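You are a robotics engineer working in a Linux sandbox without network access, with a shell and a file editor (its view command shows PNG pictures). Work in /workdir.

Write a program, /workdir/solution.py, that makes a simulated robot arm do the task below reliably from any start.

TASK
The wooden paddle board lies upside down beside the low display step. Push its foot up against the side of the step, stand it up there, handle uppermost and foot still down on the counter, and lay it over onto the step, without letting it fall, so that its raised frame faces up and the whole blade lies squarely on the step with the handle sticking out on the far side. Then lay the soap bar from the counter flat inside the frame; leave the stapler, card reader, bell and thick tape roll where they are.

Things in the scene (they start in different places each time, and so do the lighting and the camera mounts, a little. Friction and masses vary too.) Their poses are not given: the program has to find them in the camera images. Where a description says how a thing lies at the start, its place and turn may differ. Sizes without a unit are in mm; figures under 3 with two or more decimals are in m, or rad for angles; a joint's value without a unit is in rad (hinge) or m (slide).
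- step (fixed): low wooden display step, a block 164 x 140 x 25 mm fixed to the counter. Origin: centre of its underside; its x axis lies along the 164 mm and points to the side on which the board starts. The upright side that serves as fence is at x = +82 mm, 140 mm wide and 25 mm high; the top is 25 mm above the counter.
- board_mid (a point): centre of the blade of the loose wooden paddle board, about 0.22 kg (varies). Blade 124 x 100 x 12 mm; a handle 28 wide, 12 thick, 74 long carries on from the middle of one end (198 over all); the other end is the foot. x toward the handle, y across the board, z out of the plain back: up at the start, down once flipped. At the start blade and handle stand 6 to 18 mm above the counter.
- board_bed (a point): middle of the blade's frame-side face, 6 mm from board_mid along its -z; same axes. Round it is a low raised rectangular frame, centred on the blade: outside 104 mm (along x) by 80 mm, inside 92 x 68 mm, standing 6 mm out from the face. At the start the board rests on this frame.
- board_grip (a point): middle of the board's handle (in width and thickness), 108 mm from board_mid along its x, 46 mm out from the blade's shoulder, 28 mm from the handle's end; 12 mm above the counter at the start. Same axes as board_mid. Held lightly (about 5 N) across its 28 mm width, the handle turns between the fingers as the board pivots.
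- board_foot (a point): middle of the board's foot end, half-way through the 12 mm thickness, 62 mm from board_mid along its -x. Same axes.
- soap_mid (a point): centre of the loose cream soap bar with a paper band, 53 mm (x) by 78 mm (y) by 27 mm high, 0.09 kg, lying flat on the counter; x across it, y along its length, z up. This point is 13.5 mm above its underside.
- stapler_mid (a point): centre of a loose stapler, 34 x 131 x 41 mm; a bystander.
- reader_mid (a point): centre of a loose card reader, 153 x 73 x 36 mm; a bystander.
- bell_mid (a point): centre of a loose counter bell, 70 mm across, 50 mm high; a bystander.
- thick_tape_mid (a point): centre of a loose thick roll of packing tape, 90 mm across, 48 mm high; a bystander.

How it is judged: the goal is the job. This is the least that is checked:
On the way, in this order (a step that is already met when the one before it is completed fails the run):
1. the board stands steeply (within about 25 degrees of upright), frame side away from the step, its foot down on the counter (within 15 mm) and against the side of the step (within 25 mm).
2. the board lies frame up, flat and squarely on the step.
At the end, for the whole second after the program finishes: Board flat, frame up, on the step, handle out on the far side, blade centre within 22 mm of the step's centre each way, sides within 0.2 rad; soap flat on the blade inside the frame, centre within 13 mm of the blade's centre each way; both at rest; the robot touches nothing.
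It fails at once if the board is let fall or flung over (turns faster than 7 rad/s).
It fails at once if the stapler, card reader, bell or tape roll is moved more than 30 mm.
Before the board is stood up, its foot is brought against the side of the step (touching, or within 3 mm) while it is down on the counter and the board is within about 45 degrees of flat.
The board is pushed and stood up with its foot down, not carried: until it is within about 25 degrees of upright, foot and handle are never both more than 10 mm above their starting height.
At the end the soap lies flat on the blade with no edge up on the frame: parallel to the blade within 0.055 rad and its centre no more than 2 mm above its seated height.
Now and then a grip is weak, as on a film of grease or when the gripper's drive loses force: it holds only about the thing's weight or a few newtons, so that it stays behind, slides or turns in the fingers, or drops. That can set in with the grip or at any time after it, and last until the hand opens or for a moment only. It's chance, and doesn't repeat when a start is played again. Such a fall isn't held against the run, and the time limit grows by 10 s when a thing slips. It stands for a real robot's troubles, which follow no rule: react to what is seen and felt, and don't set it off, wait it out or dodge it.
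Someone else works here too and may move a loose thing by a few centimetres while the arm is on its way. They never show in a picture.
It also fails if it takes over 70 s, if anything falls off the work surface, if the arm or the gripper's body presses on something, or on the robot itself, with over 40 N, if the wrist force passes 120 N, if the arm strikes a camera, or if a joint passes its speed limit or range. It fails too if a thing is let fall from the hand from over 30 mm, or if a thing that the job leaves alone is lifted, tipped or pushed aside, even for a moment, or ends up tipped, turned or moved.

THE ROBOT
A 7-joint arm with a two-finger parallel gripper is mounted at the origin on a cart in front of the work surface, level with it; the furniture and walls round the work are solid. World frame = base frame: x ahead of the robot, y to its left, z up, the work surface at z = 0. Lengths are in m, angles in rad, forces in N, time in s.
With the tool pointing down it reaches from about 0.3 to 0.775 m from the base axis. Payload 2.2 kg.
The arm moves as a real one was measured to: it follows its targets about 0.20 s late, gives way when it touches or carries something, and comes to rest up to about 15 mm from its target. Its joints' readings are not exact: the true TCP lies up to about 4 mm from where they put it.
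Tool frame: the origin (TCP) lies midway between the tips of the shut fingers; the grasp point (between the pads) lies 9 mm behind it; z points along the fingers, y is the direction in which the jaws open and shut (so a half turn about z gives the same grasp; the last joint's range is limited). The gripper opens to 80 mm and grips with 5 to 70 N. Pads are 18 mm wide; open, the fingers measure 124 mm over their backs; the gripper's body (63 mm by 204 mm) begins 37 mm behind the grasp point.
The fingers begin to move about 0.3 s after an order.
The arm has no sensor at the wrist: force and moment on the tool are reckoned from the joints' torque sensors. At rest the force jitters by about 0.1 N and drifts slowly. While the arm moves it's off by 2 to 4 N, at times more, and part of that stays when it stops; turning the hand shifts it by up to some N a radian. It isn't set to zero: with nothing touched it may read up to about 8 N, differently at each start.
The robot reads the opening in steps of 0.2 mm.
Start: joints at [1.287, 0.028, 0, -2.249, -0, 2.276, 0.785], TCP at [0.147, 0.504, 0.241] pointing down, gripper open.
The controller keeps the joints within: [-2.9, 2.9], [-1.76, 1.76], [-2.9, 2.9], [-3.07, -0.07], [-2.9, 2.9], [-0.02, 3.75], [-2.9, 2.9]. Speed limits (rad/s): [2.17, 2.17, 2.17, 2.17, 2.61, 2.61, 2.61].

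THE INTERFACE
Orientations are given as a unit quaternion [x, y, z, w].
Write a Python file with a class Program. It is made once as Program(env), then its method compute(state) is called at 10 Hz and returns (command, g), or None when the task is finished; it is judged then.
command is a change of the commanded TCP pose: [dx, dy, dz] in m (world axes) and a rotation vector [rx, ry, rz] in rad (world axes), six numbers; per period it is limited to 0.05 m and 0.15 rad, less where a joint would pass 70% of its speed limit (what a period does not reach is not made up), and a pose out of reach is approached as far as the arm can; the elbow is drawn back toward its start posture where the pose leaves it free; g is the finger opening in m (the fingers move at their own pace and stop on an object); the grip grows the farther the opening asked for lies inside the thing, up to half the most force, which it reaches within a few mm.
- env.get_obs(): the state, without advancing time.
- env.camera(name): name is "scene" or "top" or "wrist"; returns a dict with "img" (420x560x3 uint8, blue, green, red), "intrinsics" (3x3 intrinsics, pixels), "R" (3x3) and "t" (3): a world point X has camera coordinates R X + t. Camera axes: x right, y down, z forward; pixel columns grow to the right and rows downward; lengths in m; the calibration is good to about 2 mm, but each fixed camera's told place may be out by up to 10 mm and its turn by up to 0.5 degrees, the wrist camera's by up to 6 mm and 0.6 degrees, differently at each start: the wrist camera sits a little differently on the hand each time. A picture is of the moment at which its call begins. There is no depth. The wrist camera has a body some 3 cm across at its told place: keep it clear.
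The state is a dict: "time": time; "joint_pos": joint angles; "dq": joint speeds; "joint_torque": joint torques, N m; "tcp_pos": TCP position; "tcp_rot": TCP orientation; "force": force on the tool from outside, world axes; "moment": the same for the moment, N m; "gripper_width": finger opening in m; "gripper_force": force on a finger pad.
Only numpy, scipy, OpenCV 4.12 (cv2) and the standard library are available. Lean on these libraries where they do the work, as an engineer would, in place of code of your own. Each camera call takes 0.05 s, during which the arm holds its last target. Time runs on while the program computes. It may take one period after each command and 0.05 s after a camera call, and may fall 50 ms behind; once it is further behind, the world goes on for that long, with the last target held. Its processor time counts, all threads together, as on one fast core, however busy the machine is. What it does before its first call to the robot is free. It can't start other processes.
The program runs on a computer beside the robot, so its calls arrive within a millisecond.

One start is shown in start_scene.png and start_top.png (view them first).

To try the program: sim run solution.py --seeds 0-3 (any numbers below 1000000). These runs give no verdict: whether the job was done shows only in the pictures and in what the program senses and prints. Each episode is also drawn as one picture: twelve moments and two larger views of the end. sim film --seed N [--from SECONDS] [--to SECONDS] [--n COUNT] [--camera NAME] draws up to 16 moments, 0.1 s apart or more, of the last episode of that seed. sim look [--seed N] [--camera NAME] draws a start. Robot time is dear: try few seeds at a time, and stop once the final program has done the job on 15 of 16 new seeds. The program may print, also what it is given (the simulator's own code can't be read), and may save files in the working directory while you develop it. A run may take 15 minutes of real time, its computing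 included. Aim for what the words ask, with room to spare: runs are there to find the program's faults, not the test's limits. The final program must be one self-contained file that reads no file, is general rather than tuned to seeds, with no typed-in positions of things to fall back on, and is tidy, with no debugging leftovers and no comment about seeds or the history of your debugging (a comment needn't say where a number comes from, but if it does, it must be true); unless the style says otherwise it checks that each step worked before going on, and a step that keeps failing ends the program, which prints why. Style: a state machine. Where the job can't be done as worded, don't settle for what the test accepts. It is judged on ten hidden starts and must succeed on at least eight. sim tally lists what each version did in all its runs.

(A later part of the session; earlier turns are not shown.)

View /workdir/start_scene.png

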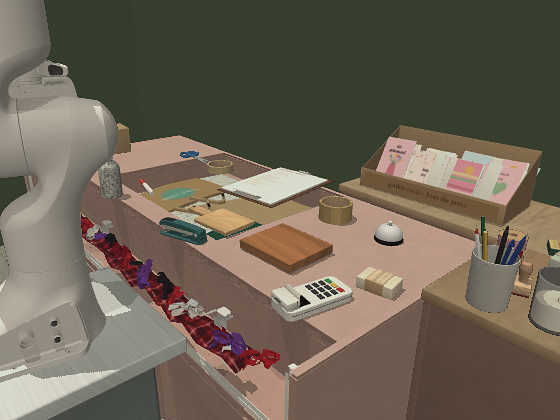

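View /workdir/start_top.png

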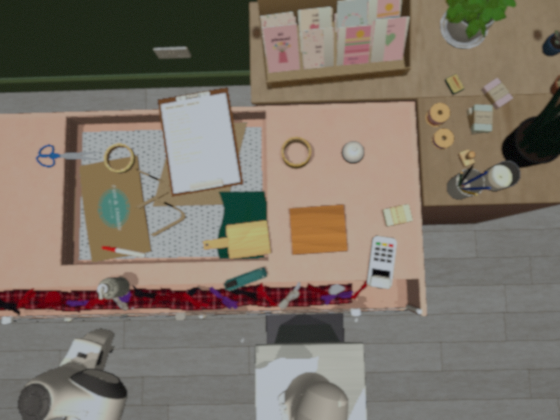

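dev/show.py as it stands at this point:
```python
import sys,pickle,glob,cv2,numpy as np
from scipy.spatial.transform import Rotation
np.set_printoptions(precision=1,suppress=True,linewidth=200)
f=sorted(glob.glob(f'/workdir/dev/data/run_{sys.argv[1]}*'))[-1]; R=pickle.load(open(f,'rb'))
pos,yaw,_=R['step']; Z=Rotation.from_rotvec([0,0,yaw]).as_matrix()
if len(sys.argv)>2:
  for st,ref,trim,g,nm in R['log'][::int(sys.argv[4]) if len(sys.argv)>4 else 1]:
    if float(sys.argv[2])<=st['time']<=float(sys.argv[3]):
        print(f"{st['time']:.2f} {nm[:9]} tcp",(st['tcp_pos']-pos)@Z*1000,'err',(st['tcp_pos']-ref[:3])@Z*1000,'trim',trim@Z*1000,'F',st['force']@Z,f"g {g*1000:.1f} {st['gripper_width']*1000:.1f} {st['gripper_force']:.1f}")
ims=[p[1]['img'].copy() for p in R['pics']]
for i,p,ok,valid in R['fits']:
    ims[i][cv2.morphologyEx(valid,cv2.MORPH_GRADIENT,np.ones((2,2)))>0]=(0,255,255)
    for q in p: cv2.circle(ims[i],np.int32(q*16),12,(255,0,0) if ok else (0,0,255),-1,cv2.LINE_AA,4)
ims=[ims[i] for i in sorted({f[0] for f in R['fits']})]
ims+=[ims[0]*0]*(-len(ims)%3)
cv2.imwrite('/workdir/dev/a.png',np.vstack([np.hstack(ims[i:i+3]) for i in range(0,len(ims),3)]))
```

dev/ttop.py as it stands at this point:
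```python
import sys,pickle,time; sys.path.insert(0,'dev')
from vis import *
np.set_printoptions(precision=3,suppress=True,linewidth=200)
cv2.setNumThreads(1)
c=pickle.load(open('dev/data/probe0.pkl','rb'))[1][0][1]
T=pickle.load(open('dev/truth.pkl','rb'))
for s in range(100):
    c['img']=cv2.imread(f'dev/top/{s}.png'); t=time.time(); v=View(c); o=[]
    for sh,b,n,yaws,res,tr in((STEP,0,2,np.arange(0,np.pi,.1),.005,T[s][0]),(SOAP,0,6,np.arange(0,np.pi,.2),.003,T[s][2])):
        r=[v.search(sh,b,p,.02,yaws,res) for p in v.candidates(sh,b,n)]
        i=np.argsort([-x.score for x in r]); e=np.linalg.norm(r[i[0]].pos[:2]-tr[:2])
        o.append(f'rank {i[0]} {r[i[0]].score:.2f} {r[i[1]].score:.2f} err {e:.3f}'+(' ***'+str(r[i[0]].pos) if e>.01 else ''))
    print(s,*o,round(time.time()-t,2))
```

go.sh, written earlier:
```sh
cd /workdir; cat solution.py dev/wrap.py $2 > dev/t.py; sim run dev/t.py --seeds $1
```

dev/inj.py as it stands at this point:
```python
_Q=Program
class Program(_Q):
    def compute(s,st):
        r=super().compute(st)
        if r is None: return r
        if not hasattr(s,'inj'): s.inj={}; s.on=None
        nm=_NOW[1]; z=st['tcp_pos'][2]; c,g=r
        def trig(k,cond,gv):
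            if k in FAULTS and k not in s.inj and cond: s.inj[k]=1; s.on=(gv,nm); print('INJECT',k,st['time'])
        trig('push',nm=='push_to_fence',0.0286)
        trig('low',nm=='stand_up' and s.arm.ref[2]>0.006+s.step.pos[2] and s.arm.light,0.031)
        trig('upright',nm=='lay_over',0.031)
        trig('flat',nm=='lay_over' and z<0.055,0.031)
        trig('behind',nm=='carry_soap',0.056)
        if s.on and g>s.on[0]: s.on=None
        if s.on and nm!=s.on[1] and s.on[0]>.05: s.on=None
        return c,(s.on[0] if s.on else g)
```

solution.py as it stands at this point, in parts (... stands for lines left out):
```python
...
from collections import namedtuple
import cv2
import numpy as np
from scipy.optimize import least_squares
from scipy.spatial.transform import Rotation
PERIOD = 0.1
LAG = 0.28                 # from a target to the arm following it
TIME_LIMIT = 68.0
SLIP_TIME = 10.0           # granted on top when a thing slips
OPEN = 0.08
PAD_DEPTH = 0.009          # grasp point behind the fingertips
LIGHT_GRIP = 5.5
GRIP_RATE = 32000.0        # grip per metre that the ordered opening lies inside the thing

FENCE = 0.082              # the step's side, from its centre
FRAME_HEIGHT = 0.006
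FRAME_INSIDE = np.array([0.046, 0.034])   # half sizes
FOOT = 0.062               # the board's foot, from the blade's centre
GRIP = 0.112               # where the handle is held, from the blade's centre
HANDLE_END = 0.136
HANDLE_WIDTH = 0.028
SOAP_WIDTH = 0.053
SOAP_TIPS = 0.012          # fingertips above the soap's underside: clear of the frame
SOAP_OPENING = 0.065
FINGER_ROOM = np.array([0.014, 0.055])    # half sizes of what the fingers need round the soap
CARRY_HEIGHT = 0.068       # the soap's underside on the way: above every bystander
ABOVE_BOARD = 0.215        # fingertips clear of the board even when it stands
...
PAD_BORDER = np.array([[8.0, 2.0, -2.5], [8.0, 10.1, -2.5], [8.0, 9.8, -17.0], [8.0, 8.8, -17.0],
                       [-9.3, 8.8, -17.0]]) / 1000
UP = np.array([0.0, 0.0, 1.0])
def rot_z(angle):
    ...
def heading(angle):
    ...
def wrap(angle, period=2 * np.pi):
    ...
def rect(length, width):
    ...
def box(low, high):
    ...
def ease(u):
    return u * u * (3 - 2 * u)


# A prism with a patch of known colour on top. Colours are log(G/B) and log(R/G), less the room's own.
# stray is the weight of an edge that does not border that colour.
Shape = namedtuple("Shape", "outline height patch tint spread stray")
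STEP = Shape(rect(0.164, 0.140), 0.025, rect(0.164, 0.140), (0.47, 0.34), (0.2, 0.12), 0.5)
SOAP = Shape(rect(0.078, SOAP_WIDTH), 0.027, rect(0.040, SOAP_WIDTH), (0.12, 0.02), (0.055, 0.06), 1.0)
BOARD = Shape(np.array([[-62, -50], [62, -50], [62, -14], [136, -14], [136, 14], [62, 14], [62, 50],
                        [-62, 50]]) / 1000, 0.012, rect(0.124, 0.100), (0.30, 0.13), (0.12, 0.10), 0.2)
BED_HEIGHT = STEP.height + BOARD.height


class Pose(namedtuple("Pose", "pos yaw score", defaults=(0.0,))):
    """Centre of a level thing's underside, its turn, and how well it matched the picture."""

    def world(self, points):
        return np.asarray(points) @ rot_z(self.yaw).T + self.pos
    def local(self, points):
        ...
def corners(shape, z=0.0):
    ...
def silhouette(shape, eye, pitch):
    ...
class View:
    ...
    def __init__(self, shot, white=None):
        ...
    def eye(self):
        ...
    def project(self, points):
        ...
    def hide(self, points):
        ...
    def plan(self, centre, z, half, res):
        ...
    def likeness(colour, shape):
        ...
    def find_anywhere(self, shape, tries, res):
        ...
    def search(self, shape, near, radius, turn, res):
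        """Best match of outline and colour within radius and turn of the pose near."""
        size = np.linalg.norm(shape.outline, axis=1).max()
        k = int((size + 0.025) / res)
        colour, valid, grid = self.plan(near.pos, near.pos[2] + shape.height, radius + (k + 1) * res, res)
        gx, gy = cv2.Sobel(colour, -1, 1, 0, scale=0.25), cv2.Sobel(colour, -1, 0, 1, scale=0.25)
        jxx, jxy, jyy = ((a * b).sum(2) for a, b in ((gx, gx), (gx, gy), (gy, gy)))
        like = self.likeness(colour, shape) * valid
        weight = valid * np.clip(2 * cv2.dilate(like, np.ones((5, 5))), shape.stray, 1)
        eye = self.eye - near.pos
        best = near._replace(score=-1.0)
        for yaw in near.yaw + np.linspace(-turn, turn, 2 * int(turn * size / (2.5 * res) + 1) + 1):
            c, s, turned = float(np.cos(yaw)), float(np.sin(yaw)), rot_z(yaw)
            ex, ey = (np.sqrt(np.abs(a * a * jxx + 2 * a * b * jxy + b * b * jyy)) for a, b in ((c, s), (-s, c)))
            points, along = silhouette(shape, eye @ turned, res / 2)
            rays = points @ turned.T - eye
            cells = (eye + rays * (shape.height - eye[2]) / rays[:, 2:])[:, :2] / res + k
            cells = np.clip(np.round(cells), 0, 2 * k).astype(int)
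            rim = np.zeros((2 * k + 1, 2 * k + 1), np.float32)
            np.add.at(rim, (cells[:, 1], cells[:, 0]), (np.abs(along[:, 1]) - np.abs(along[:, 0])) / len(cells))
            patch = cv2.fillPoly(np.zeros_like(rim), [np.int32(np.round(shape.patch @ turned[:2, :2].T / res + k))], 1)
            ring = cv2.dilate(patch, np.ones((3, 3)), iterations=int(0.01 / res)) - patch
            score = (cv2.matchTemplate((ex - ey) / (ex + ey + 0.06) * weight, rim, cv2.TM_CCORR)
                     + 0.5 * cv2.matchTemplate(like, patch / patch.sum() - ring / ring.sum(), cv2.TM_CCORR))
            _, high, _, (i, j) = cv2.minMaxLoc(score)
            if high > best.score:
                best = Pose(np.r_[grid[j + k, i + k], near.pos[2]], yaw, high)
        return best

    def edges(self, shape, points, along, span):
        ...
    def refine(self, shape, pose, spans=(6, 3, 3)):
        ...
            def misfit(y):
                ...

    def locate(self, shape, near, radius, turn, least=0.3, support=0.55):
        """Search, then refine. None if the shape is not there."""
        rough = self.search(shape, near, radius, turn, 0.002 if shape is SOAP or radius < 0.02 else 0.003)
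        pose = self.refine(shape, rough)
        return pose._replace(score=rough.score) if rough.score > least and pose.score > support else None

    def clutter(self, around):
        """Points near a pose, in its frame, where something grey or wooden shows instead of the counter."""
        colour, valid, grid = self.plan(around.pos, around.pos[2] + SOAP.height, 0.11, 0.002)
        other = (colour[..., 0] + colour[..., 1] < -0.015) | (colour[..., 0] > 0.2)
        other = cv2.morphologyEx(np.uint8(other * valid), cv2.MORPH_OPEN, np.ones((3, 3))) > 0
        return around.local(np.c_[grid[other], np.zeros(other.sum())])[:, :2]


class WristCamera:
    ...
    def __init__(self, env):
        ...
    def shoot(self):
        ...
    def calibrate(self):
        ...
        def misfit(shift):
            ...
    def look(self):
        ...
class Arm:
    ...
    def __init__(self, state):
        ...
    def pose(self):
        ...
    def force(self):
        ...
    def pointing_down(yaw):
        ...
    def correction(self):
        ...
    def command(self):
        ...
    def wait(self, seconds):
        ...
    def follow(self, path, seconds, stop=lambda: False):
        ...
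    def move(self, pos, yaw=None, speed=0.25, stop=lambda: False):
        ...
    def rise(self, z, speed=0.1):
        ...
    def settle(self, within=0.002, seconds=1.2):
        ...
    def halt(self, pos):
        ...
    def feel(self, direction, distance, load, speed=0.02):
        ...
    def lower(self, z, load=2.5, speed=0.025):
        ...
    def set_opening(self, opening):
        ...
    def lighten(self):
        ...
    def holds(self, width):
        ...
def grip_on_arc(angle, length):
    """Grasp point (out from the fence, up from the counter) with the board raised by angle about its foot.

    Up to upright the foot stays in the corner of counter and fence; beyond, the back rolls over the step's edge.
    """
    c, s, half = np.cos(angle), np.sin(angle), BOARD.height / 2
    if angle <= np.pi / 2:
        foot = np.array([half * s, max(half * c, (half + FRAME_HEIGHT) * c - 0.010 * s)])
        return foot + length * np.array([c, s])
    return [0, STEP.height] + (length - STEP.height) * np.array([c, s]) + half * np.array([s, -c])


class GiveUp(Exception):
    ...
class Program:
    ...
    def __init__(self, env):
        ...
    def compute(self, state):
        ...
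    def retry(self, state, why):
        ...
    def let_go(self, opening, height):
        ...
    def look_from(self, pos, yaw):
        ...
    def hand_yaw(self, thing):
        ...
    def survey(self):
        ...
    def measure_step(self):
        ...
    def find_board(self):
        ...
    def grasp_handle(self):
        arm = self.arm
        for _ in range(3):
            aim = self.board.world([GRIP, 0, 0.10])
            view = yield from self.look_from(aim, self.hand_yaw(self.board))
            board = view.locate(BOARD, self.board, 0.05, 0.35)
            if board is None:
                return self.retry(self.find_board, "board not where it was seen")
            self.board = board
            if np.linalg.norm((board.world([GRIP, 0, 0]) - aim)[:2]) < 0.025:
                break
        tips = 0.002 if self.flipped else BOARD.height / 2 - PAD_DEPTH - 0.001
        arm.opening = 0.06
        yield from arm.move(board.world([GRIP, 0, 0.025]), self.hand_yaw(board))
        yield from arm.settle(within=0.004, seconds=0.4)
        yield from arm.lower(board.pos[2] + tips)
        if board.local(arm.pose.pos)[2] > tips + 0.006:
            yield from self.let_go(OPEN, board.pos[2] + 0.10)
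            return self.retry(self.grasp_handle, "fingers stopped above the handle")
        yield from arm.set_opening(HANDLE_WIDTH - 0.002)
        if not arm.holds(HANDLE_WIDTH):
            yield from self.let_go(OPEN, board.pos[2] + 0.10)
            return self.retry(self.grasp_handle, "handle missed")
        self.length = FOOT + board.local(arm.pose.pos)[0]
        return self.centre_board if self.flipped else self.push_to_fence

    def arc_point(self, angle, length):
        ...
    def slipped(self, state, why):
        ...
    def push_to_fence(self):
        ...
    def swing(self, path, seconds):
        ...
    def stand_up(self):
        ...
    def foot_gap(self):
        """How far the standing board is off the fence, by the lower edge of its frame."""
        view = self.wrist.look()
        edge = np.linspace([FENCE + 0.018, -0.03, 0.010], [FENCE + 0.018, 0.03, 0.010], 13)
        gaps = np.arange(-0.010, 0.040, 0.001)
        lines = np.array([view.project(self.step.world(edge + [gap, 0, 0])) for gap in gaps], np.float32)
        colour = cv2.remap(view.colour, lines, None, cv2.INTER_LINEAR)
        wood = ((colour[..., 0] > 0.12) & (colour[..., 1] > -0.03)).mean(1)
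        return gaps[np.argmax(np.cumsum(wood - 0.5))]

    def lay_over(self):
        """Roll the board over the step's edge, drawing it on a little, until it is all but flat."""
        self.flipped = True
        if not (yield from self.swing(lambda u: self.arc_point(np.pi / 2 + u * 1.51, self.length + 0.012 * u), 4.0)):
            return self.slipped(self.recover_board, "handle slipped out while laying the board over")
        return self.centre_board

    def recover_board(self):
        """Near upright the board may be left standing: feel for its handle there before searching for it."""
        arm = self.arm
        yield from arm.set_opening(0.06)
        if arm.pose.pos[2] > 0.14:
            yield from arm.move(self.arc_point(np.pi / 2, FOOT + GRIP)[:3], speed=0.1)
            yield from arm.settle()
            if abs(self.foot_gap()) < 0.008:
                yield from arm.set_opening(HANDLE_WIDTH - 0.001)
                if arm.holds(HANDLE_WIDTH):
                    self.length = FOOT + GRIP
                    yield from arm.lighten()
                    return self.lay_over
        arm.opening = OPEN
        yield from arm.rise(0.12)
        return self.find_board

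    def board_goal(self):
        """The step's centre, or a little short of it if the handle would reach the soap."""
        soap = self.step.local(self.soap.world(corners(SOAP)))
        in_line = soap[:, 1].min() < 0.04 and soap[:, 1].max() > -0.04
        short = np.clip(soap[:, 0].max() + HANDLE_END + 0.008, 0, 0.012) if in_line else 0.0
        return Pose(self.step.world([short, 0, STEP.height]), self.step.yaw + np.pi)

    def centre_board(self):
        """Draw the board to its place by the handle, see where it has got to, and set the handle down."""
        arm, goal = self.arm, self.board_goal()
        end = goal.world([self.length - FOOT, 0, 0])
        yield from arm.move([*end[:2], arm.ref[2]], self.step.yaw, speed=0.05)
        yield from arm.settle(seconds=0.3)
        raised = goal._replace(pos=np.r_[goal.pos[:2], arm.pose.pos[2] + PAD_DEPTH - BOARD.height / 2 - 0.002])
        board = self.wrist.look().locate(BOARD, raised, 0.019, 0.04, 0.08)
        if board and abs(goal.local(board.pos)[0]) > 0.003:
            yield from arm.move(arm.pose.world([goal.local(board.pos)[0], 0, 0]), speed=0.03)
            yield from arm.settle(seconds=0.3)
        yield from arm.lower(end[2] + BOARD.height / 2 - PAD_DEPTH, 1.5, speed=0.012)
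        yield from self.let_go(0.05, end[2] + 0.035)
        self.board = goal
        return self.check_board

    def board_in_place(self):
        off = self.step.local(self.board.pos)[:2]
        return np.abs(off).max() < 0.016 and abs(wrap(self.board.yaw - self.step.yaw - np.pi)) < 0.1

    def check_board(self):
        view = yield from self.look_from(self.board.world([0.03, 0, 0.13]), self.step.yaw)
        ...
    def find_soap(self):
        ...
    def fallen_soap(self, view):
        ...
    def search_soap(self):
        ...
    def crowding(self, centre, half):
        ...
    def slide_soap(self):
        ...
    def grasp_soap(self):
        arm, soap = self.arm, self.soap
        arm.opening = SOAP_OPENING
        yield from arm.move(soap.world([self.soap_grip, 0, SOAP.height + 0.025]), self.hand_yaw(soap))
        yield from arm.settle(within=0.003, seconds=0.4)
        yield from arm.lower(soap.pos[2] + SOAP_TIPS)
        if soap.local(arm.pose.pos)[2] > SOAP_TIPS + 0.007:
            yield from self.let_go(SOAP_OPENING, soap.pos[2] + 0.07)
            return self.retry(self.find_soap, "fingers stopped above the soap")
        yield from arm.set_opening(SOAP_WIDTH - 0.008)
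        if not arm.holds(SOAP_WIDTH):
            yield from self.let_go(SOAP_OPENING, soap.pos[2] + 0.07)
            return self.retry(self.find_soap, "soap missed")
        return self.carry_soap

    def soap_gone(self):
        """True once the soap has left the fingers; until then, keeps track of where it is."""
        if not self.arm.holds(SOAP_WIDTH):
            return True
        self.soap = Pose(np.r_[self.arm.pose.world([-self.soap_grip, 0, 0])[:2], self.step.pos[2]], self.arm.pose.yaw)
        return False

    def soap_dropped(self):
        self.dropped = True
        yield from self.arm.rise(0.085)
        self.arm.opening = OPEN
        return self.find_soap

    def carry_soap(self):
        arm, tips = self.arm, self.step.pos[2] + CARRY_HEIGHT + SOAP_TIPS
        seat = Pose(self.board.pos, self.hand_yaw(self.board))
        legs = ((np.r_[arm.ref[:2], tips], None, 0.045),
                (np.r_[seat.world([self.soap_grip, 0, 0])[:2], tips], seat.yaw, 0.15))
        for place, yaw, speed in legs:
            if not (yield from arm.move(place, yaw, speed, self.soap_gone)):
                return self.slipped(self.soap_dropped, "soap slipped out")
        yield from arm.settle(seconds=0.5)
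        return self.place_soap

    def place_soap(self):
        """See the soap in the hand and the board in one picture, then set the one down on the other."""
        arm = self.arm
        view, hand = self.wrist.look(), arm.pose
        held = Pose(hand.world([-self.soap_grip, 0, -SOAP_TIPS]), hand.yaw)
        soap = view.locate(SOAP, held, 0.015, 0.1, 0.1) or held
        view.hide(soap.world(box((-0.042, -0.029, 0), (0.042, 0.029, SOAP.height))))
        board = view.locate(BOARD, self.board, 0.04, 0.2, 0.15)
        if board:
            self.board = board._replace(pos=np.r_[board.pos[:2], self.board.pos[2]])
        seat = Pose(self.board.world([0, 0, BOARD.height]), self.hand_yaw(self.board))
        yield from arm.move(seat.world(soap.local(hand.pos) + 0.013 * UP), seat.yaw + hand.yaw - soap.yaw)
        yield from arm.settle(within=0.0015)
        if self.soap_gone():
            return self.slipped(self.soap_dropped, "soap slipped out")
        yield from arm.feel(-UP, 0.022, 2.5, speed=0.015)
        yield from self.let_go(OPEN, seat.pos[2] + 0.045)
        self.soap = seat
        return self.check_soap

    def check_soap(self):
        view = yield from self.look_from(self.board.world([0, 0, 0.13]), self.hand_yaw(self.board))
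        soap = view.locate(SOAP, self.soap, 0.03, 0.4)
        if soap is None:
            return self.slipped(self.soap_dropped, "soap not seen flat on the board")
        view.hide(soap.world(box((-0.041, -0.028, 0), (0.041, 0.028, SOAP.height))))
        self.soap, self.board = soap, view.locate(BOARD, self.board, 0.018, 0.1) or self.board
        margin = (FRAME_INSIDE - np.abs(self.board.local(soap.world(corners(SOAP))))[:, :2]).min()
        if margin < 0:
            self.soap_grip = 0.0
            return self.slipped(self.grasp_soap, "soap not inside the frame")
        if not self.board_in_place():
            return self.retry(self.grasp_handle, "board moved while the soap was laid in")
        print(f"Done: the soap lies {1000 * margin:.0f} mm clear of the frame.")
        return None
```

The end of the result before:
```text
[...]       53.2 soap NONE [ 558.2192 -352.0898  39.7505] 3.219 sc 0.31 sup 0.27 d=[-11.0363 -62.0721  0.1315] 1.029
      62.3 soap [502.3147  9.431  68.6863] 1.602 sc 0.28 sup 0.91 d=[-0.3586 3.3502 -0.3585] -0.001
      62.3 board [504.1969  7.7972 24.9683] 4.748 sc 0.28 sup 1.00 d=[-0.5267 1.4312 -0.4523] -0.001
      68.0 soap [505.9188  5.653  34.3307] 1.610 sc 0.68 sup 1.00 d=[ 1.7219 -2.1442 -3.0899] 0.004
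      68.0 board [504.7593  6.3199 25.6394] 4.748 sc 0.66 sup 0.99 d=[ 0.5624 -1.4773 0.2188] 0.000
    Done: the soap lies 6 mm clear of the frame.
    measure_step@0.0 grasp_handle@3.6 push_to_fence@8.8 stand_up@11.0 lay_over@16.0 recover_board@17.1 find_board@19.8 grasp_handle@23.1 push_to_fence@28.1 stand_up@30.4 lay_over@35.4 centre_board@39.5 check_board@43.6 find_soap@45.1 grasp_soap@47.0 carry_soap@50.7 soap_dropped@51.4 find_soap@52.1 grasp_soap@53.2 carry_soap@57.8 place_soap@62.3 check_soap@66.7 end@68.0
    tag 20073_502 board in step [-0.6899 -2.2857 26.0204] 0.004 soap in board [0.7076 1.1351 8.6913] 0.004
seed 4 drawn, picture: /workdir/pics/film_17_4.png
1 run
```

```bash
cd /workdir; sim film --seed 3 --from 30 --to 62 --n 16 --camera wrist; python3 dev/show.py 20073 47 58 3;  python3 dev/show.py 20073 15.8 20 3
```

View /workdir/dev/a.png

```text
picture: /workdir/pics/part_2_3.png
47.05 grasp_soa tcp [-298.9  -52.   125. ] err [ 0.4 -0.6  5.2] trim [-1.5 -3.3  2.1] F [-2.8  1.3 -1.9] g 65.0 80.0 0.0
47.48 grasp_soa tcp [-299.2  -50.   120.3] err [-0.8  3.  50.1] trim [-0.2 -4.2  2.1] F [-3.3 -0.1  0.4] g 65.0 80.0 0.0
47.78 grasp_soa tcp [-294.7  -49.2   76.5] err [ 3.3  4.6 25.6] trim [-2.2 -5.8  2.1] F [-1.8 -0.1 -1.9] g 65.0 65.1 0.0
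48.08 grasp_soa tcp [-297.   -52.7   50.1] err [ 1.   1.  -0.8] trim [-3.9 -7.9  2.2] F [-0.5  0.5 -1.4] g 65.0 64.9 0.0
48.38 grasp_soa tcp [-299.4  -57.1   52.5] err [-1.4 -3.3  9.1] trim [-3.2 -6.1  2.1] F [-0.7 -0.4 -0.4] g 65.0 64.9 0.0
48.68 grasp_soa tcp [-299.4  -56.9   47.4] err [-1.4 -3.2 11.4] trim [-2.  -3.5  2.1] F [-0.2  0.3 -1.6] g 65.0 64.9 0.0
48.98 grasp_soa tcp [-298.3  -54.8   39. ] err [-0.3 -1.1 10.6] trim [-1.5 -2.2  2.1] F [-2.5  0.1  0.1] g 65.0 64.9 0.0
49.28 grasp_soa tcp [-297.7  -53.7   31.8] err [ 0.3  0.1 10.9] trim [-1.6 -2.   2.1] F [-0.6 -0.6  0.6] g 65.0 64.9 0.0
49.58 grasp_soa tcp [-297.2  -52.6   24.5] err [ 0.8  1.2 11. ] trim [-2.  -2.6  2.1] F [-0.9 -1.4 -0.4] g 65.0 64.9 0.0
49.88 grasp_soa tcp [-296.6  -51.4   17.2] err [ 1.4  2.3 11.2] trim [-2.9 -4.   2.1] F [-1.4  0.5 -0.6] g 65.0 64.9 0.0
50.18 grasp_soa tcp [-296.8  -51.7   10.3] err [ 1.2  2.1 -0.6] trim [-4.  -5.9  2.6] F [-1.7  1.4 -0.3] g 45.0 64.9 0.0
50.48 grasp_soa tcp [-299.1  -55.8   12.5] err [-1.1 -2.1  1.5] trim [-3.8 -5.4  2.6] F [-0.9 -0.1 -2.4] g 45.0 58.8 0.0
50.78 carry_soa tcp [-299.1  -56.    12.6] err [-1.1 -2.2 -1.3] trim [-3.  -3.8  1.4] F [-1.5 -0.  -1.6] g 45.0 53.0 35.0
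51.08 carry_soa tcp [-299.   -56.    12.6] err [ -1.   -2.3 -14.4] trim [-2.1 -2.1  1.4] F [-1.6 -0.6 -2.1] g 45.0 55.6 0.0
51.38 soap_drop tcp [-299.1  -57.9   19.5] err [ 0.   0.  -3.7] trim [-1.7 -0.5  1.4] F [-1.1  1.1 -0.2] g 45.0 56.0 0.2
51.68 soap_drop tcp [-298.7  -58.2   27.2] err [  0.4  -0.4 -32.2] trim [-1.6 -0.1 -0. ] F [-2.1 -0.2 -1.7] g 45.0 56.0 0.2
51.98 soap_drop tcp [-298.5  -60.1   46.4] err [  0.6  -2.2 -39. ] trim [-2.3  0.7 -0. ] F [-1.3 -0.2 -3. ] g 45.0 51.9 35.0
52.28 find_soap tcp [-301.7  -63.1   80.2] err [ -2.8  -5.7 -38.7] trim [-1.   4.1 -0. ] F [-3.  0. -2.] g 80.0 51.9 35.0
52.58 find_soap tcp [-301.1  -61.3  107.8] err [ -2.2  -4.  -17.3] trim [ 0.8  7.2 -0.1] F [-1.7  0.  -0.3] g 80.0 67.7 0.0
52.88 find_soap tcp [-298.3  -56.7  120.7] err [ 0.6  0.5 -4.5] trim [1.1 8.1 1. ] F [-0.9  0.5 -1. ] g 80.0 80.0 0.0
53.18 grasp_soa tcp [-298.1  -55.4  120.4] err [1.  2.5 0.7] trim [0.4 6.7 5. ] F [-0.9  0.  -1. ] g 65.0 80.0 0.0
54.43 grasp_soa tcp [-298.1  -54.9  122.1] err [ 2.9  8.7 51.8] trim [-0.3  5.2  5.2] F [-2.4 -0.3  0.4] g 65.0 80.0 0.0
54.73 grasp_soa tcp [-295.   -52.9   80.3] err [ 6.7 13.1 29.3] trim [-2.5  1.2  5.8] F [-1.4  0.9 -1.8] g 65.0 65.1 0.0
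55.03 grasp_soa tcp [-298.7  -60.9   54.9] err [3.  5.  3.9] trim [-6.1 -3.7  6.6] F [-0.6 -0.2 -2.9] g 65.0 64.9 0.0
55.33 grasp_soa tcp [-303.9  -66.3   58.1] err [-2.1 -0.4  7.1] trim [-5.3 -4.2  1.6] F [-1.7  0.2 -1.7] g 65.0 64.9 0.0
55.63 grasp_soa tcp [-302.3  -66.6   50.2] err [-0.5 -0.7  6.7] trim [-4.4 -3.6  0.4] F [-2.7  0.6  0.4] g 65.0 64.9 0.0
55.93 grasp_soa tcp [-302.4  -65.4   44.9] err [-0.6  0.5  8.9] trim [-4.  -3.6  0.4] F [-1.1 -1.   0.4] g 65.0 64.9 0.0
56.23 grasp_soa tcp [-301.9  -64.4   37.9] err [-0.2  1.5  9.4] trim [-3.7 -4.5  0.4] F [-3.1  0.  -1.1] g 65.0 64.9 0.0
56.53 grasp_soa tcp [-301.   -63.8   30.4] err [0.8 2.1 9.3] trim [-4.1 -6.   0.4] F [-1.4  0.2 -0. ] g 65.0 64.9 0.0
56.83 grasp_soa tcp [-302.   -64.9   23.4] err [-0.2  1.1  9.8] trim [-4.2 -7.1  0.4] F [-2.2  0.  -0.6] g 65.0 64.9 0.0
57.13 grasp_soa tcp [-301.9  -65.5   15.7] err [-0.1  0.4  9.6] trim [-4.  -7.5  0.4] F [-0.6 -1.3  0. ] g 65.0 64.9 0.0
57.43 grasp_soa tcp [-301.8  -65.8    9.7] err [-0.   0.1 -1.4] trim [-4.  -7.7  1. ] F [-1.1 -0.8 -2.4] g 45.0 64.9 0.0
57.73 grasp_soa tcp [-302.9  -67.8   11.5] err [-1.1 -1.9  0.4] trim [-3.3 -6.6  0.9] F [-1.1 -0.1  0. ] g 45.0 53.0 35.0
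15.94 stand_up tcp [ 95.9  -1.1 167.2] err [ 7.3 -0.3  0.4] trim [-3.1 10.1  1.8] F [0.9 1.4 2.3] g 27.9 28.1 5.8
16.29 lay_over tcp [ 86.5  -1.1 167. ] err [ 1.6 -0.3 -0. ] trim [-3.5 10.4  1.6] F [-2.   2.7  0.4] g 27.9 28.1 6.0
16.59 lay_over tcp [ 85.6   1.1 165.3] err [10.9  1.8 -2.1] trim [-3.4  9.7  2.2] F [ 0.7 -0.5 -0.1] g 27.9 30.9 0.6
16.89 lay_over tcp [ 74.8   0.4 164.6] err [15.8  1.1 -2. ] trim [-3.4  8.7  4. ] F [-0.4  3.6 -1.3] g 27.8 31.1 0.0
17.19 recover_b tcp [ 58.9   0.  164.9] err [-5.5 -0.1  0.4] trim [-2.   8.4  4.6] F [-2.2  1.8 -0.8] g 60.0 31.1 0.0
17.49 recover_b tcp [ 64.9   2.9 163.7] err [ 0.5  2.8 -0.9] trim [0.9 7.1 4.9] F [-0.2 -0.5 -1.1] g 60.0 37.2 0.0
17.79 recover_b tcp [ 67.5   3.1 163.9] err [ 3.1  3.  -0.7] trim [-1.6  4.8  5.5] F [ 0.1  1.  -0.7] g 60.0 59.5 0.0
18.09 recover_b tcp [ 64.8   1.3 164.7] err [-20.    1.9  -0.5] trim [-2.1  3.5  5.5] F [-2.1  0.8 -0.8] g 60.0 60.1 0.0
18.39 recover_b tcp [ 80.7   2.1 165.1] err [-7.9  2.9 -0.2] trim [-2.2  2.2  5.4] F [-1.8  2.5 -0.4] g 60.0 60.1 0.0
18.69 recover_b tcp [ 86.7   2.7 165.3] err [-1.9  3.5 -0.1] trim [-1.2 -0.4  5.5] F [-2.4  3.  -1. ] g 60.0 60.1 0.0
18.99 recover_b tcp [ 86.9   0.8 166.8] err [-1.7  1.6  1.5] trim [ 0.1 -2.1  4.8] F [-1.6  1.9 -0.3] g 60.0 60.1 0.0
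19.29 recover_b tcp [ 88.    0.6 167.1] err [-0.6  1.4  1.8] trim [ 0.9 -3.1  3.5] F [-1.   1.2 -1.5] g 60.0 60.1 0.0
19.59 recover_b tcp [ 88.3   0.6 167.1] err [-0.3  1.3  1.8] trim [ 1.1 -4.2  2.1] F [-0.2  1.6 -1. ] g 60.0 60.1 0.0
19.94 find_boar tcp [ 88.6  -0.5 165.9] err [19.4  0.2 -9.3] trim [ 1.1 -4.7  1.3] F [ 1.4  2.7 -0. ] g 80.0 60.1 0.0
```

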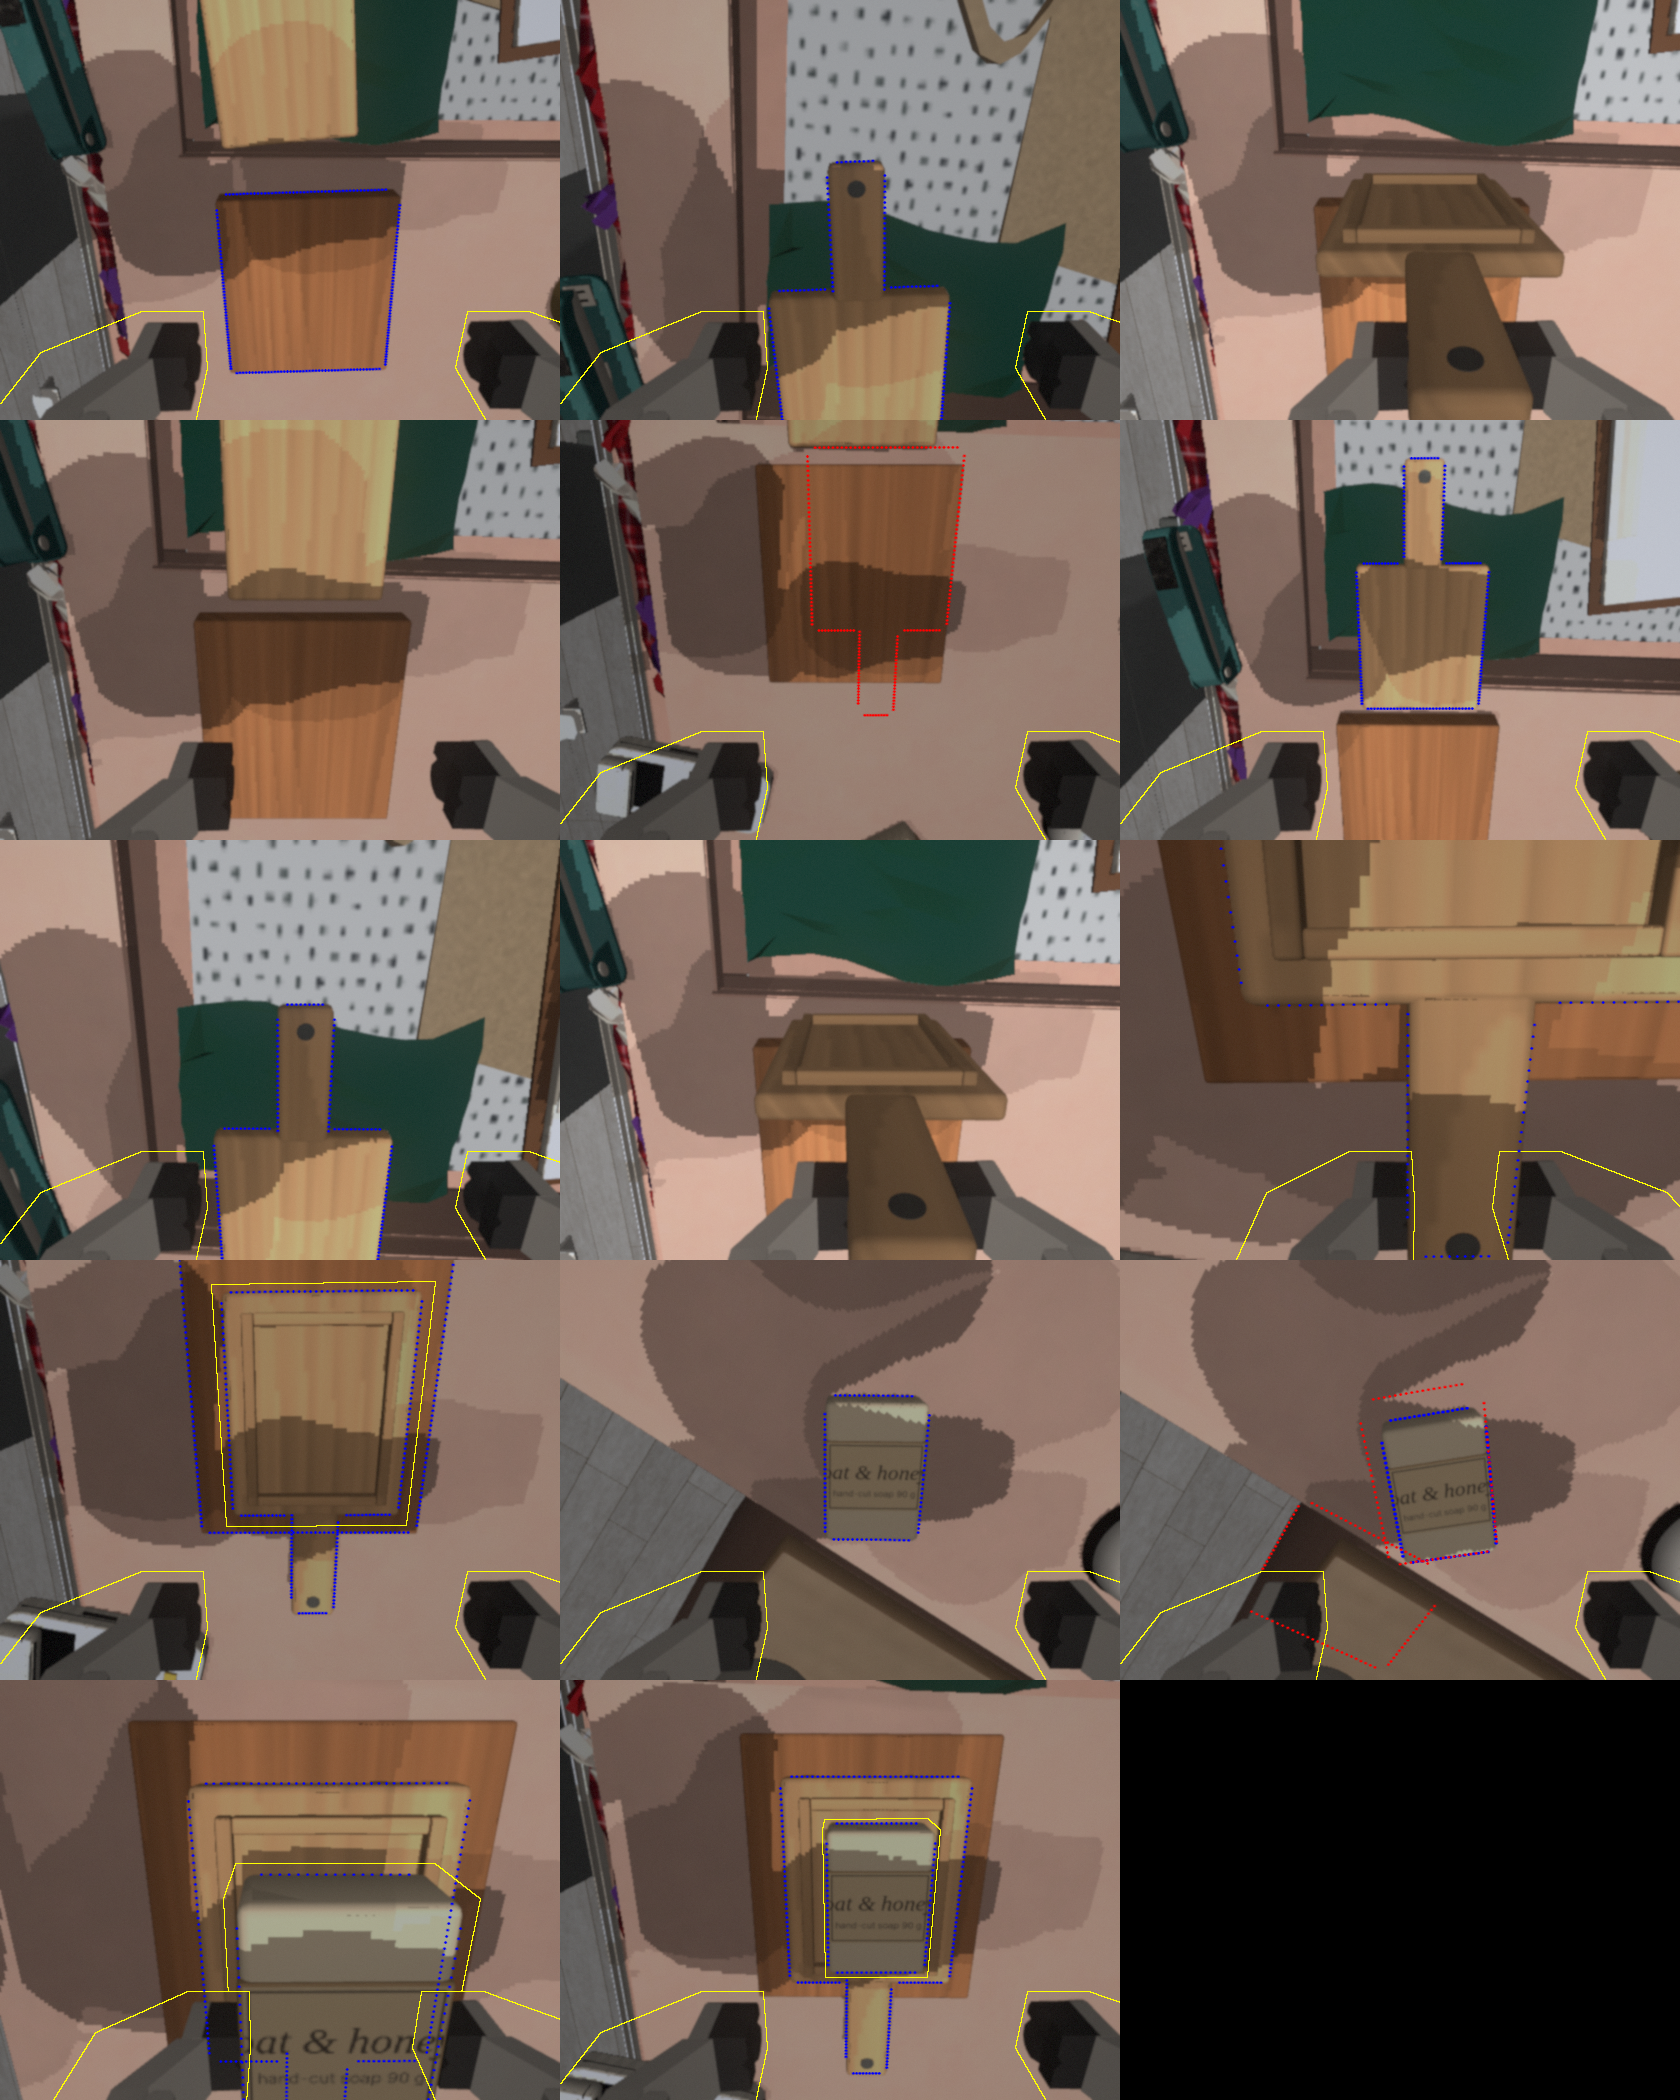

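View /workdir/pics/part_2_3.png

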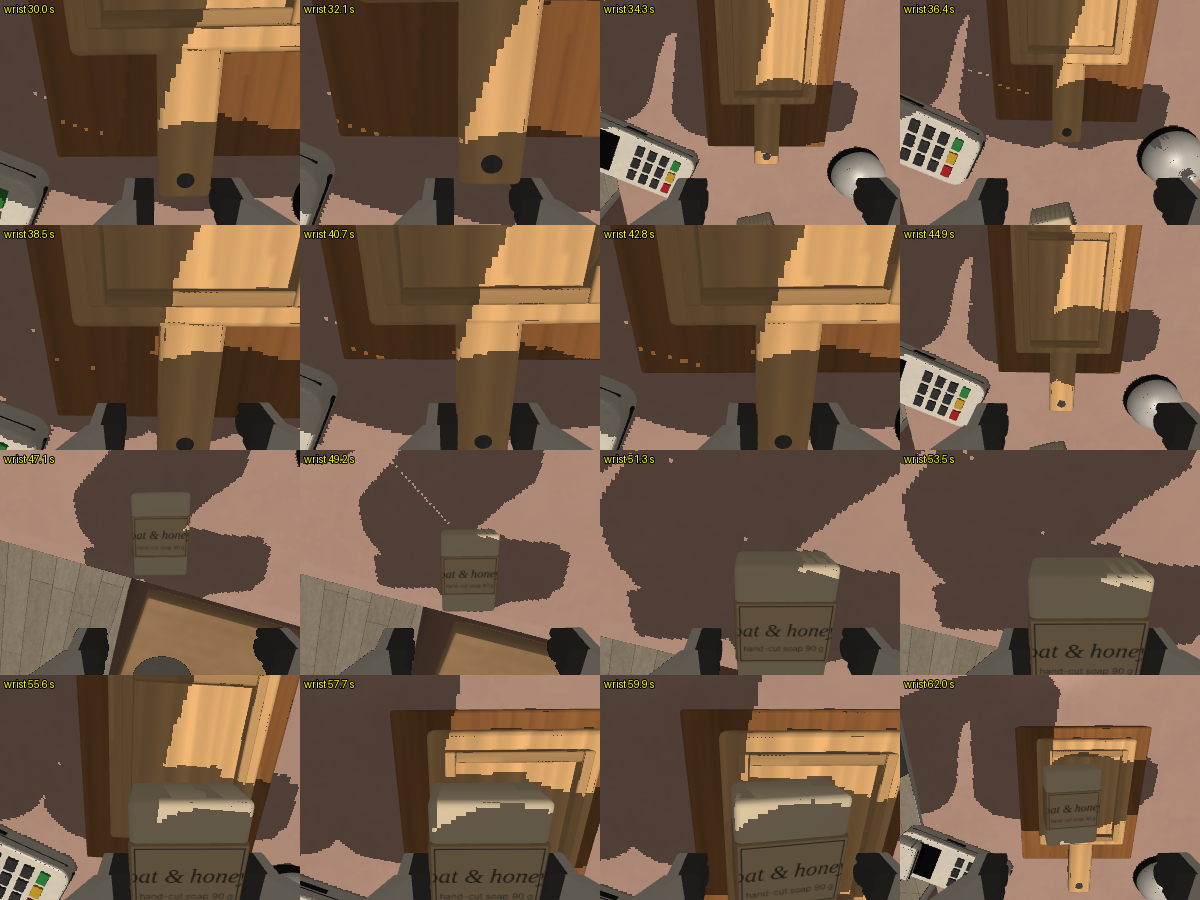

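```bash
cd /workdir && python3 - <<'E'
exec(open('/workdir/dev/ed.py').read())
rep('''        weight = valid * np.clip(2 * cv2.dilate(like, np.ones((5, 5))), shape.stray, 1)
''','''        solid = cv2.erode(like, np.ones((3, 3)))       # blurred edges between other colours drop out
        weight = valid * np.clip(2 * cv2.dilate(solid, np.ones((7, 7))), shape.stray, 1)
''')
rep('''    def clutter(self''','''    def scan(self, frame, xs, ys, z):
        """Mean colour at each x over the points ys, in the frame of a pose."""
        pixels = np.float32([self.project(frame.world([[x, y, z] for y in ys])) for x in xs])
        return cv2.remap(self.colour, pixels, None, cv2.INTER_LINEAR, borderMode=cv2.BORDER_REPLICATE).mean(1)

    def clutter(self''')
between("        view = self.wrist.look()\n        edge =","\n    def lay_over",'''        gaps = np.arange(-0.010, 0.040, 0.001)
        colour = self.wrist.look().scan(self.step, FENCE + BOARD.height + FRAME_HEIGHT + gaps,
                                        np.linspace(-0.03, 0.03, 13), FRAME_INSET)
        wood = (colour[:, 0] > 0.08) & (colour[:, 1] > 0)
        return gaps[np.argmax(np.cumsum(wood - 0.5))]
''')
rep("FRAME_INSIDE =","FRAME_INSET = 0.010        # from the foot to the frame\nFRAME_INSIDE =")
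rep("c - 0.010 * s","c - FRAME_INSET * s")
between('''        """Near upright the board may''',"    def board_goal",'''        """Near upright the board may be left standing: take its handle again there, or else search for it."""
        arm = self.arm
        yield from arm.set_opening(0.06)
        if arm.pose.pos[2] > 0.15:
            gap = self.foot_gap()
            self.flipped = gap < 0.03
            if abs(gap) < 0.005:
                yield from arm.move(self.arc_point(np.pi / 2, FOOT + GRIP)[:3] + gap * heading(self.step.yaw))
                yield from arm.settle()
                yield from arm.set_opening(HANDLE_WIDTH - 0.001)
                if arm.holds(HANDLE_WIDTH):
                    self.length = FOOT + GRIP
                    yield from arm.lighten()
                    return self.lay_over
        arm.opening = OPEN
        yield from arm.rise(0.07)
        return self.find_board

''')
between("        raised = goal._replace","        yield from arm.lower(end[2]",'''        if not arm.holds(HANDLE_WIDTH):
            return self.slipped(self.recover_board, "handle slipped out while drawing the board on")
        behind = self.step.local(self.shoulder() or goal.world([FOOT, 0, 0]))[0]
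''')
between("        behind = self.step.local","        yield from arm.lower(end[2]",'''        shoulder = self.shoulder()
        behind = 0.0 if shoulder is None else shoulder + FOOT - self.step.local(goal.pos)[0]
        if abs(behind) > 0.003:
            yield from arm.move(arm.pose.world([-behind, 0, 0]), speed=0.03)
            yield from arm.settle(seconds=0.3)
''')
rep('''    def board_in_place(self''','''    def shoulder(self):
        """Where along the step the held blade gives way to the redder step, or None if that is not in view."""
        xs = np.arange(-0.072, -0.030, 0.001)
        top = self.step.local(self.arm.pose.pos)[2] + PAD_DEPTH + BOARD.height / 2
        red = self.wrist.look().scan(self.step, xs, [-0.04, -0.033, -0.026, 0.026, 0.033, 0.04], top)[:, 1]
        i = np.argmax(np.cumsum(red - red.mean())[:-1]) + 1
        return xs[i] if red[:i].mean() - red[i:].mean() > 0.08 else None

    def board_in_place(self''')
between("    def soap_dropped","    def check_soap",'''    def soap_dropped(self):
        self.dropped = True
        yield from self.let_go(SOAP_OPENING, 0.05)
        return self.find_soap

    def carry_soap(self):
        arm, tips = self.arm, self.step.pos[2] + CARRY_HEIGHT + SOAP_TIPS
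        seat = Pose(self.board.world([0, 0, BOARD.height]), self.hand_yaw(self.board))
        over = seat.world([self.soap_grip, 0, SOAP_TIPS + 0.016])
        legs = (([*arm.ref[:2], tips], None, 0.045), ([*over[:2], tips], seat.yaw, 0.15), (over, None, 0.05))
        for place, yaw, speed in legs:
            if not (yield from arm.move(place, yaw, speed, self.soap_gone)):
                return self.slipped(self.soap_dropped, "soap slipped out")
        return self.place_soap

    def place_soap(self):
        arm = self.arm
        yield from arm.settle(within=0.0015)
        if self.soap_gone():
            return self.slipped(self.soap_dropped, "soap slipped out")
        yield from arm.feel(-UP, 0.024, 2.5, speed=0.015)
        yield from self.let_go(OPEN, self.board.pos[2] + BOARD.height + 0.045)
        self.soap = Pose(self.board.world([0, 0, BOARD.height]), self.hand_yaw(self.board))
        return self.check_soap

''')
rep('''        if not arm.holds(SOAP_WIDTH):
            yield from self.let_go(SOAP_OPENING, soap.pos[2] + 0.07)
            return self.retry(self.find_soap, "soap missed")''','''        if not arm.holds(SOAP_WIDTH) or arm.state["gripper_force"] < 2 * LIGHT_GRIP:
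            yield from self.let_go(SOAP_OPENING, soap.pos[2] + 0.07)
            return self.retry(self.find_soap, "no firm grip on the soap")''')
rep("BED_HEIGHT = STEP.height + BOARD.height\n","")
save()
w=open('/workdir/dev/wrap.py').read()
w=w.replace("        if r is None:\n","        if r is None or (st['time']>69.5 and not hasattr(s,'sv')):\n            s.sv=1\n")
w+='''_sh=_P.shoulder
def _shoulder(s):
    g=_sh(s); print(f'   {_NOW[0]:.1f} shoulder {g}'); return g
_P.shoulder=_shoulder
'''
open('/workdir/dev/wrap.py','w').write(w)
w=open('/workdir/dev/inj.py').read()
w=w.replace("        if s.on and nm!=s.on[1] and s.on[0]>.05: s.on=None\n","").replace("        trig('behind'","""        trig('edge',nm=='carry_soap' and s.step.local(st['tcp_pos'])[0]>-0.135,0.056)
        trig('mid',nm=='stand_up' and z>0.09,0.031)
        trig('over',nm=='lay_over' and z<0.135,0.031)
        trig('behind'""")
open('/workdir/dev/inj.py','w').write(w)
E
python3 dev/ttop.py >/dev/null 2>&1 &
(echo "FAULTS=('over',)"; cat dev/inj.py) > dev/i1.py; (echo "FAULTS=('edge',)"; cat dev/inj.py) > dev/i2.py
bash dev/go.sh 3 dev/i1.py; bash dev/go.sh 5,6 dev/i2.py
```

```text
seed 3: ran (50.78 s, 1.43 s of it while the program computed)
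  peaks (forces smoothed over 0.04 s; joint_speed as a share of its limit): {'wrist_N': 8.93, 'joint_speed': 0.38}; upsets: ['soap was moved 25 mm at 18.5 s']
  printed:
      3.8 step [540.1228 -41.1045 -0.2931] 1.595 sc 1.04 sup 1.00 d=[ 4.1228 2.8955 -0.2931] 0.024
      5.6 board [535.9585 142.4473  7.9148] 1.461 sc 0.59 sup 1.00 d=[-4.1644 5.5518 2.2079] -0.038
       16.4 foot gap -0 length 175.0 fence 2.8
    INJECT over 18.7833
    19.5 s: handle slipped out while laying the board over; trying again.
      21.8 board [534.629  12.3108 25.4759] 4.749 sc 0.69 sup 1.00 d=[-4.6919 20.5913 0.769 ] 0.012
      23.0 board [534.277  14.0544 25.7369] 4.750 sc 0.87 sup 1.00 d=[-0.352  1.7436 0.261 ] 0.001
      23.0 step [540.2866 -38.8926 -0.1514] 1.597 sc 0.57 sup 0.98 d=[ 0.233 -0.621  0.1418] 0.002
    23.0 s: board not squarely on the step; trying again.
      24.3 board [534.4364 14.4351 24.9535] 4.751 sc 0.43 sup 1.00 d=[ 0.1594 0.3806 -0.7834] 0.001
       29.1 shoulder -0.05499999999999998
      33.2 board [541.3856 -42.5967 26.0465] 4.733 sc 0.86 sup 1.00 d=[ 1.099 -3.7041 1.1978] -0.006
      33.2 step [540.4212 -38.0486 -0.615 ] 1.598 sc 0.34 sup 1.00 d=[ 0.1346 0.844 -0.4636] 0.001
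      35.1 soap [ 543.5091 -290.9034  -0.5269] -1.257 sc 0.73 sup 1.00 d=[-16.6137 26.2011 -0.2338] -0.001
      36.4 soap [ 543.6867 -291.4712  -0.9675] 1.882 sc 0.77 sup 1.00 d=[ 0.1775 -0.5678 -0.4405] -0.002
      49.3 soap [542.1939 -41.8085 34.1843] 1.595 sc 0.91 sup 1.00 d=[ 0.8083 0.7882 -3.8622] 0.004
      49.3 board [541.3021 -42.5352 26.3786] 4.733 sc 0.64 sup 0.99 d=[-0.0835 0.0615 0.3321] -0.000
    Done: the soap lies 6 mm clear of the frame.
    measure_step@0.0 grasp_handle@3.8 push_to_fence@9.1 stand_up@11.4 lay_over@16.4 recover_board@19.5 find_board@20.3 check_board@21.8 grasp_handle@23.0 centre_board@27.4 check_board@31.7 find_soap@33.2 grasp_soap@36.4 carry_soap@40.2 place_soap@43.8 check_soap@48.0 end@49.3
    tag 20191_540 board in step [-4.5089 -0.7587 26.9935] -0.007 soap in board [-0.7084  0.9064  7.8058] 0.004
seed 3 drawn, picture: /workdir/pics/film_18_3.png
1 run
seed 5: ran (50.71 s, 1.96 s of it while the program computed)
  peaks (forces smoothed over 0.04 s; joint_speed as a share of its limit): {'wrist_N': 7.46, 'joint_speed': 0.34}
  printed:
      3.7 step [524.538  5.3552 -1.1474] 1.471 sc 1.10 sup 1.00 d=[ 4.538 -2.6448 -1.1474] 0.013
      5.5 board [542.8373 185.9565  8.0837] 1.290 sc 0.58 sup 1.00 d=[-2.974  7.796  3.2311] -0.026
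       16.3 foot gap -0 length 175.4 fence 2.8
       21.3 shoulder -0.05299999999999998
      26.0 board [526.5091  5.4996 25.5746] 4.609 sc 0.92 sup 1.00 d=[ 1.6962 -2.6075 1.722 ] -0.004
      26.0 step [525.3611  8.608  -0.4775] 1.475 sc 0.38 sup 1.00 d=[0.5482 0.5008 0.6699] 0.004
      27.8 soap [ 524.97  -254.6106  -2.0646] 1.343 sc 0.75 sup 1.00 d=[ 1.432 -0.9658 -0.9172] -0.071
    INJECT edge 34.3083
    35.0 s: soap slipped out; trying again.
      36.8 soap [507.5022 -73.0579 -2.2021] 1.204 sc 0.50 sup 0.50 d=[-17.2732 -62.7909 -1.7246] -0.255
      36.8 soap [514.3124 -48.2904 27.43 ] 1.185 sc 0.47 sup 0.59 d=[-10.463 -38.0234 13.9075] -0.274
      36.8 soap [514.9839 -39.8118 37.4612] 1.221 sc 0.68 sup 0.86 d=[ -9.7916 -29.5447 10.9387] -0.238
      36.8 soap [515.7511 -33.9975 43.0222] 1.198 sc 0.78 sup 0.88 d=[ -9.0243 -23.7305  3.4997] -0.261
      38.8 soap [515.7936 -35.1815 40.5911] 1.205 sc 0.71 sup 0.92 d=[ 0.0424 -1.1839 -2.4311] 0.007
      49.2 soap [528.0191  3.8791 34.6738] 1.472 sc 0.77 sup 1.00 d=[ 1.51  -1.6205 -2.9009] 0.005
      49.2 board [526.1919  5.5923 25.7516] 4.607 sc 0.72 sup 1.00 d=[-0.3172 0.0926 0.177 ] -0.002
    Done: the soap lies 5 mm clear of the frame.
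    measure_step@0.0 grasp_handle@3.7 push_to_fence@9.0 stand_up@11.3 lay_over@16.3 centre_board@20.3 check_board@24.6 find_soap@26.0 grasp_soap@27.8 carry_soap@31.6 soap_dropped@35.0 find_soap@35.6 grasp_soap@38.8 carry_soap@42.6 place_soap@44.0 check_soap@47.9 end@49.2
    tag 20244_525 board in step [-2.9223 -1.1157 26.2291] -0.01 soap in board [1.5107 1.9978 8.9221] 0.007
seed 6: ran (50.28 s, 1.98 s of it while the program computed)
  peaks (forces smoothed over 0.04 s; joint_speed as a share of its limit): {'wrist_N': 8.57, 'joint_speed': 0.55}
  printed:
      3.6 step [535.3313 18.9285 -0.1941] 1.719 sc 1.12 sup 1.00 d=[ 7.3313 -1.0715 -0.1941] 0.036
      5.5 board [502.706 214.6146  8.33 ] 1.638 sc 0.62 sup 0.98 d=[-3.352  6.8807 2.5242] 0.026
       16.4 foot gap 1 length 175.6 fence 3.4
       21.4 shoulder -0.05199999999999998
      26.4 board [537.0826 18.3574 25.0221] 4.859 sc 0.89 sup 0.96 d=[ 2.2477 -3.891  0.2162] -0.002
      26.4 step [534.9605 21.6815 -0.6694] 1.722 sc 0.36 sup 1.00 d=[ 0.1257 -0.5669 -0.4753] 0.003
      28.4 soap [ 623.2075 -259.1402  -1.5667] -0.649 sc 0.76 sup 1.00 d=[-4.1238 1.9313 -1.3726] -0.021
    INJECT edge 35.1417
    35.8 s: soap slipped out; trying again.
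      37.6 soap [562.751 -57.3031  2.2076] 1.747 sc 0.50 sup 0.55 d=[ 22.4264 -60.9095  2.877 ] -0.055
      37.6 soap [554.0954 -17.2   8.3661] 3.315 sc 0.53 sup 0.73 d=[ 13.7708 -20.8064 -4.9645] 1.513
      37.6 soap [532.6549 -15.2092 23.0589] 0.168 sc 0.51 sup 0.62 d=[ -7.6698 -18.8156 -3.2717] -1.634
      37.6 soap [541.5851 -18.5774 44.4135] 1.745 sc 0.71 sup 0.89 d=[ 1.2605 -22.1838  5.0829] -0.057
      48.8 soap [539.1705 15.7997 34.4309] 1.728 sc 0.74 sup 1.00 d=[ 2.0879 -2.5576 -2.5912] 0.010
      48.8 board [537.0583 18.2574 25.1863] 4.858 sc 0.66 sup 0.95 d=[-0.0243 -0.1   0.1642] -0.001
    Done: the soap lies 4 mm clear of the frame.
    measure_step@0.0 grasp_handle@3.6 push_to_fence@8.9 stand_up@11.4 lay_over@16.4 centre_board@20.4 check_board@24.9 find_soap@26.4 grasp_soap@28.4 carry_soap@32.2 soap_dropped@35.8 find_soap@36.4 grasp_soap@37.6 carry_soap@42.1 place_soap@43.4 check_soap@47.5 end@48.8
    tag 20242_534 board in step [-3.7016 -1.5566 25.8557] -0.006 soap in board [2.7388 1.7322 9.2445] 0.011
seed 5 drawn, picture: /workdir/pics/film_20_5.png
seed 6 drawn, picture: /workdir/pics/film_20_6.png
2 run
```

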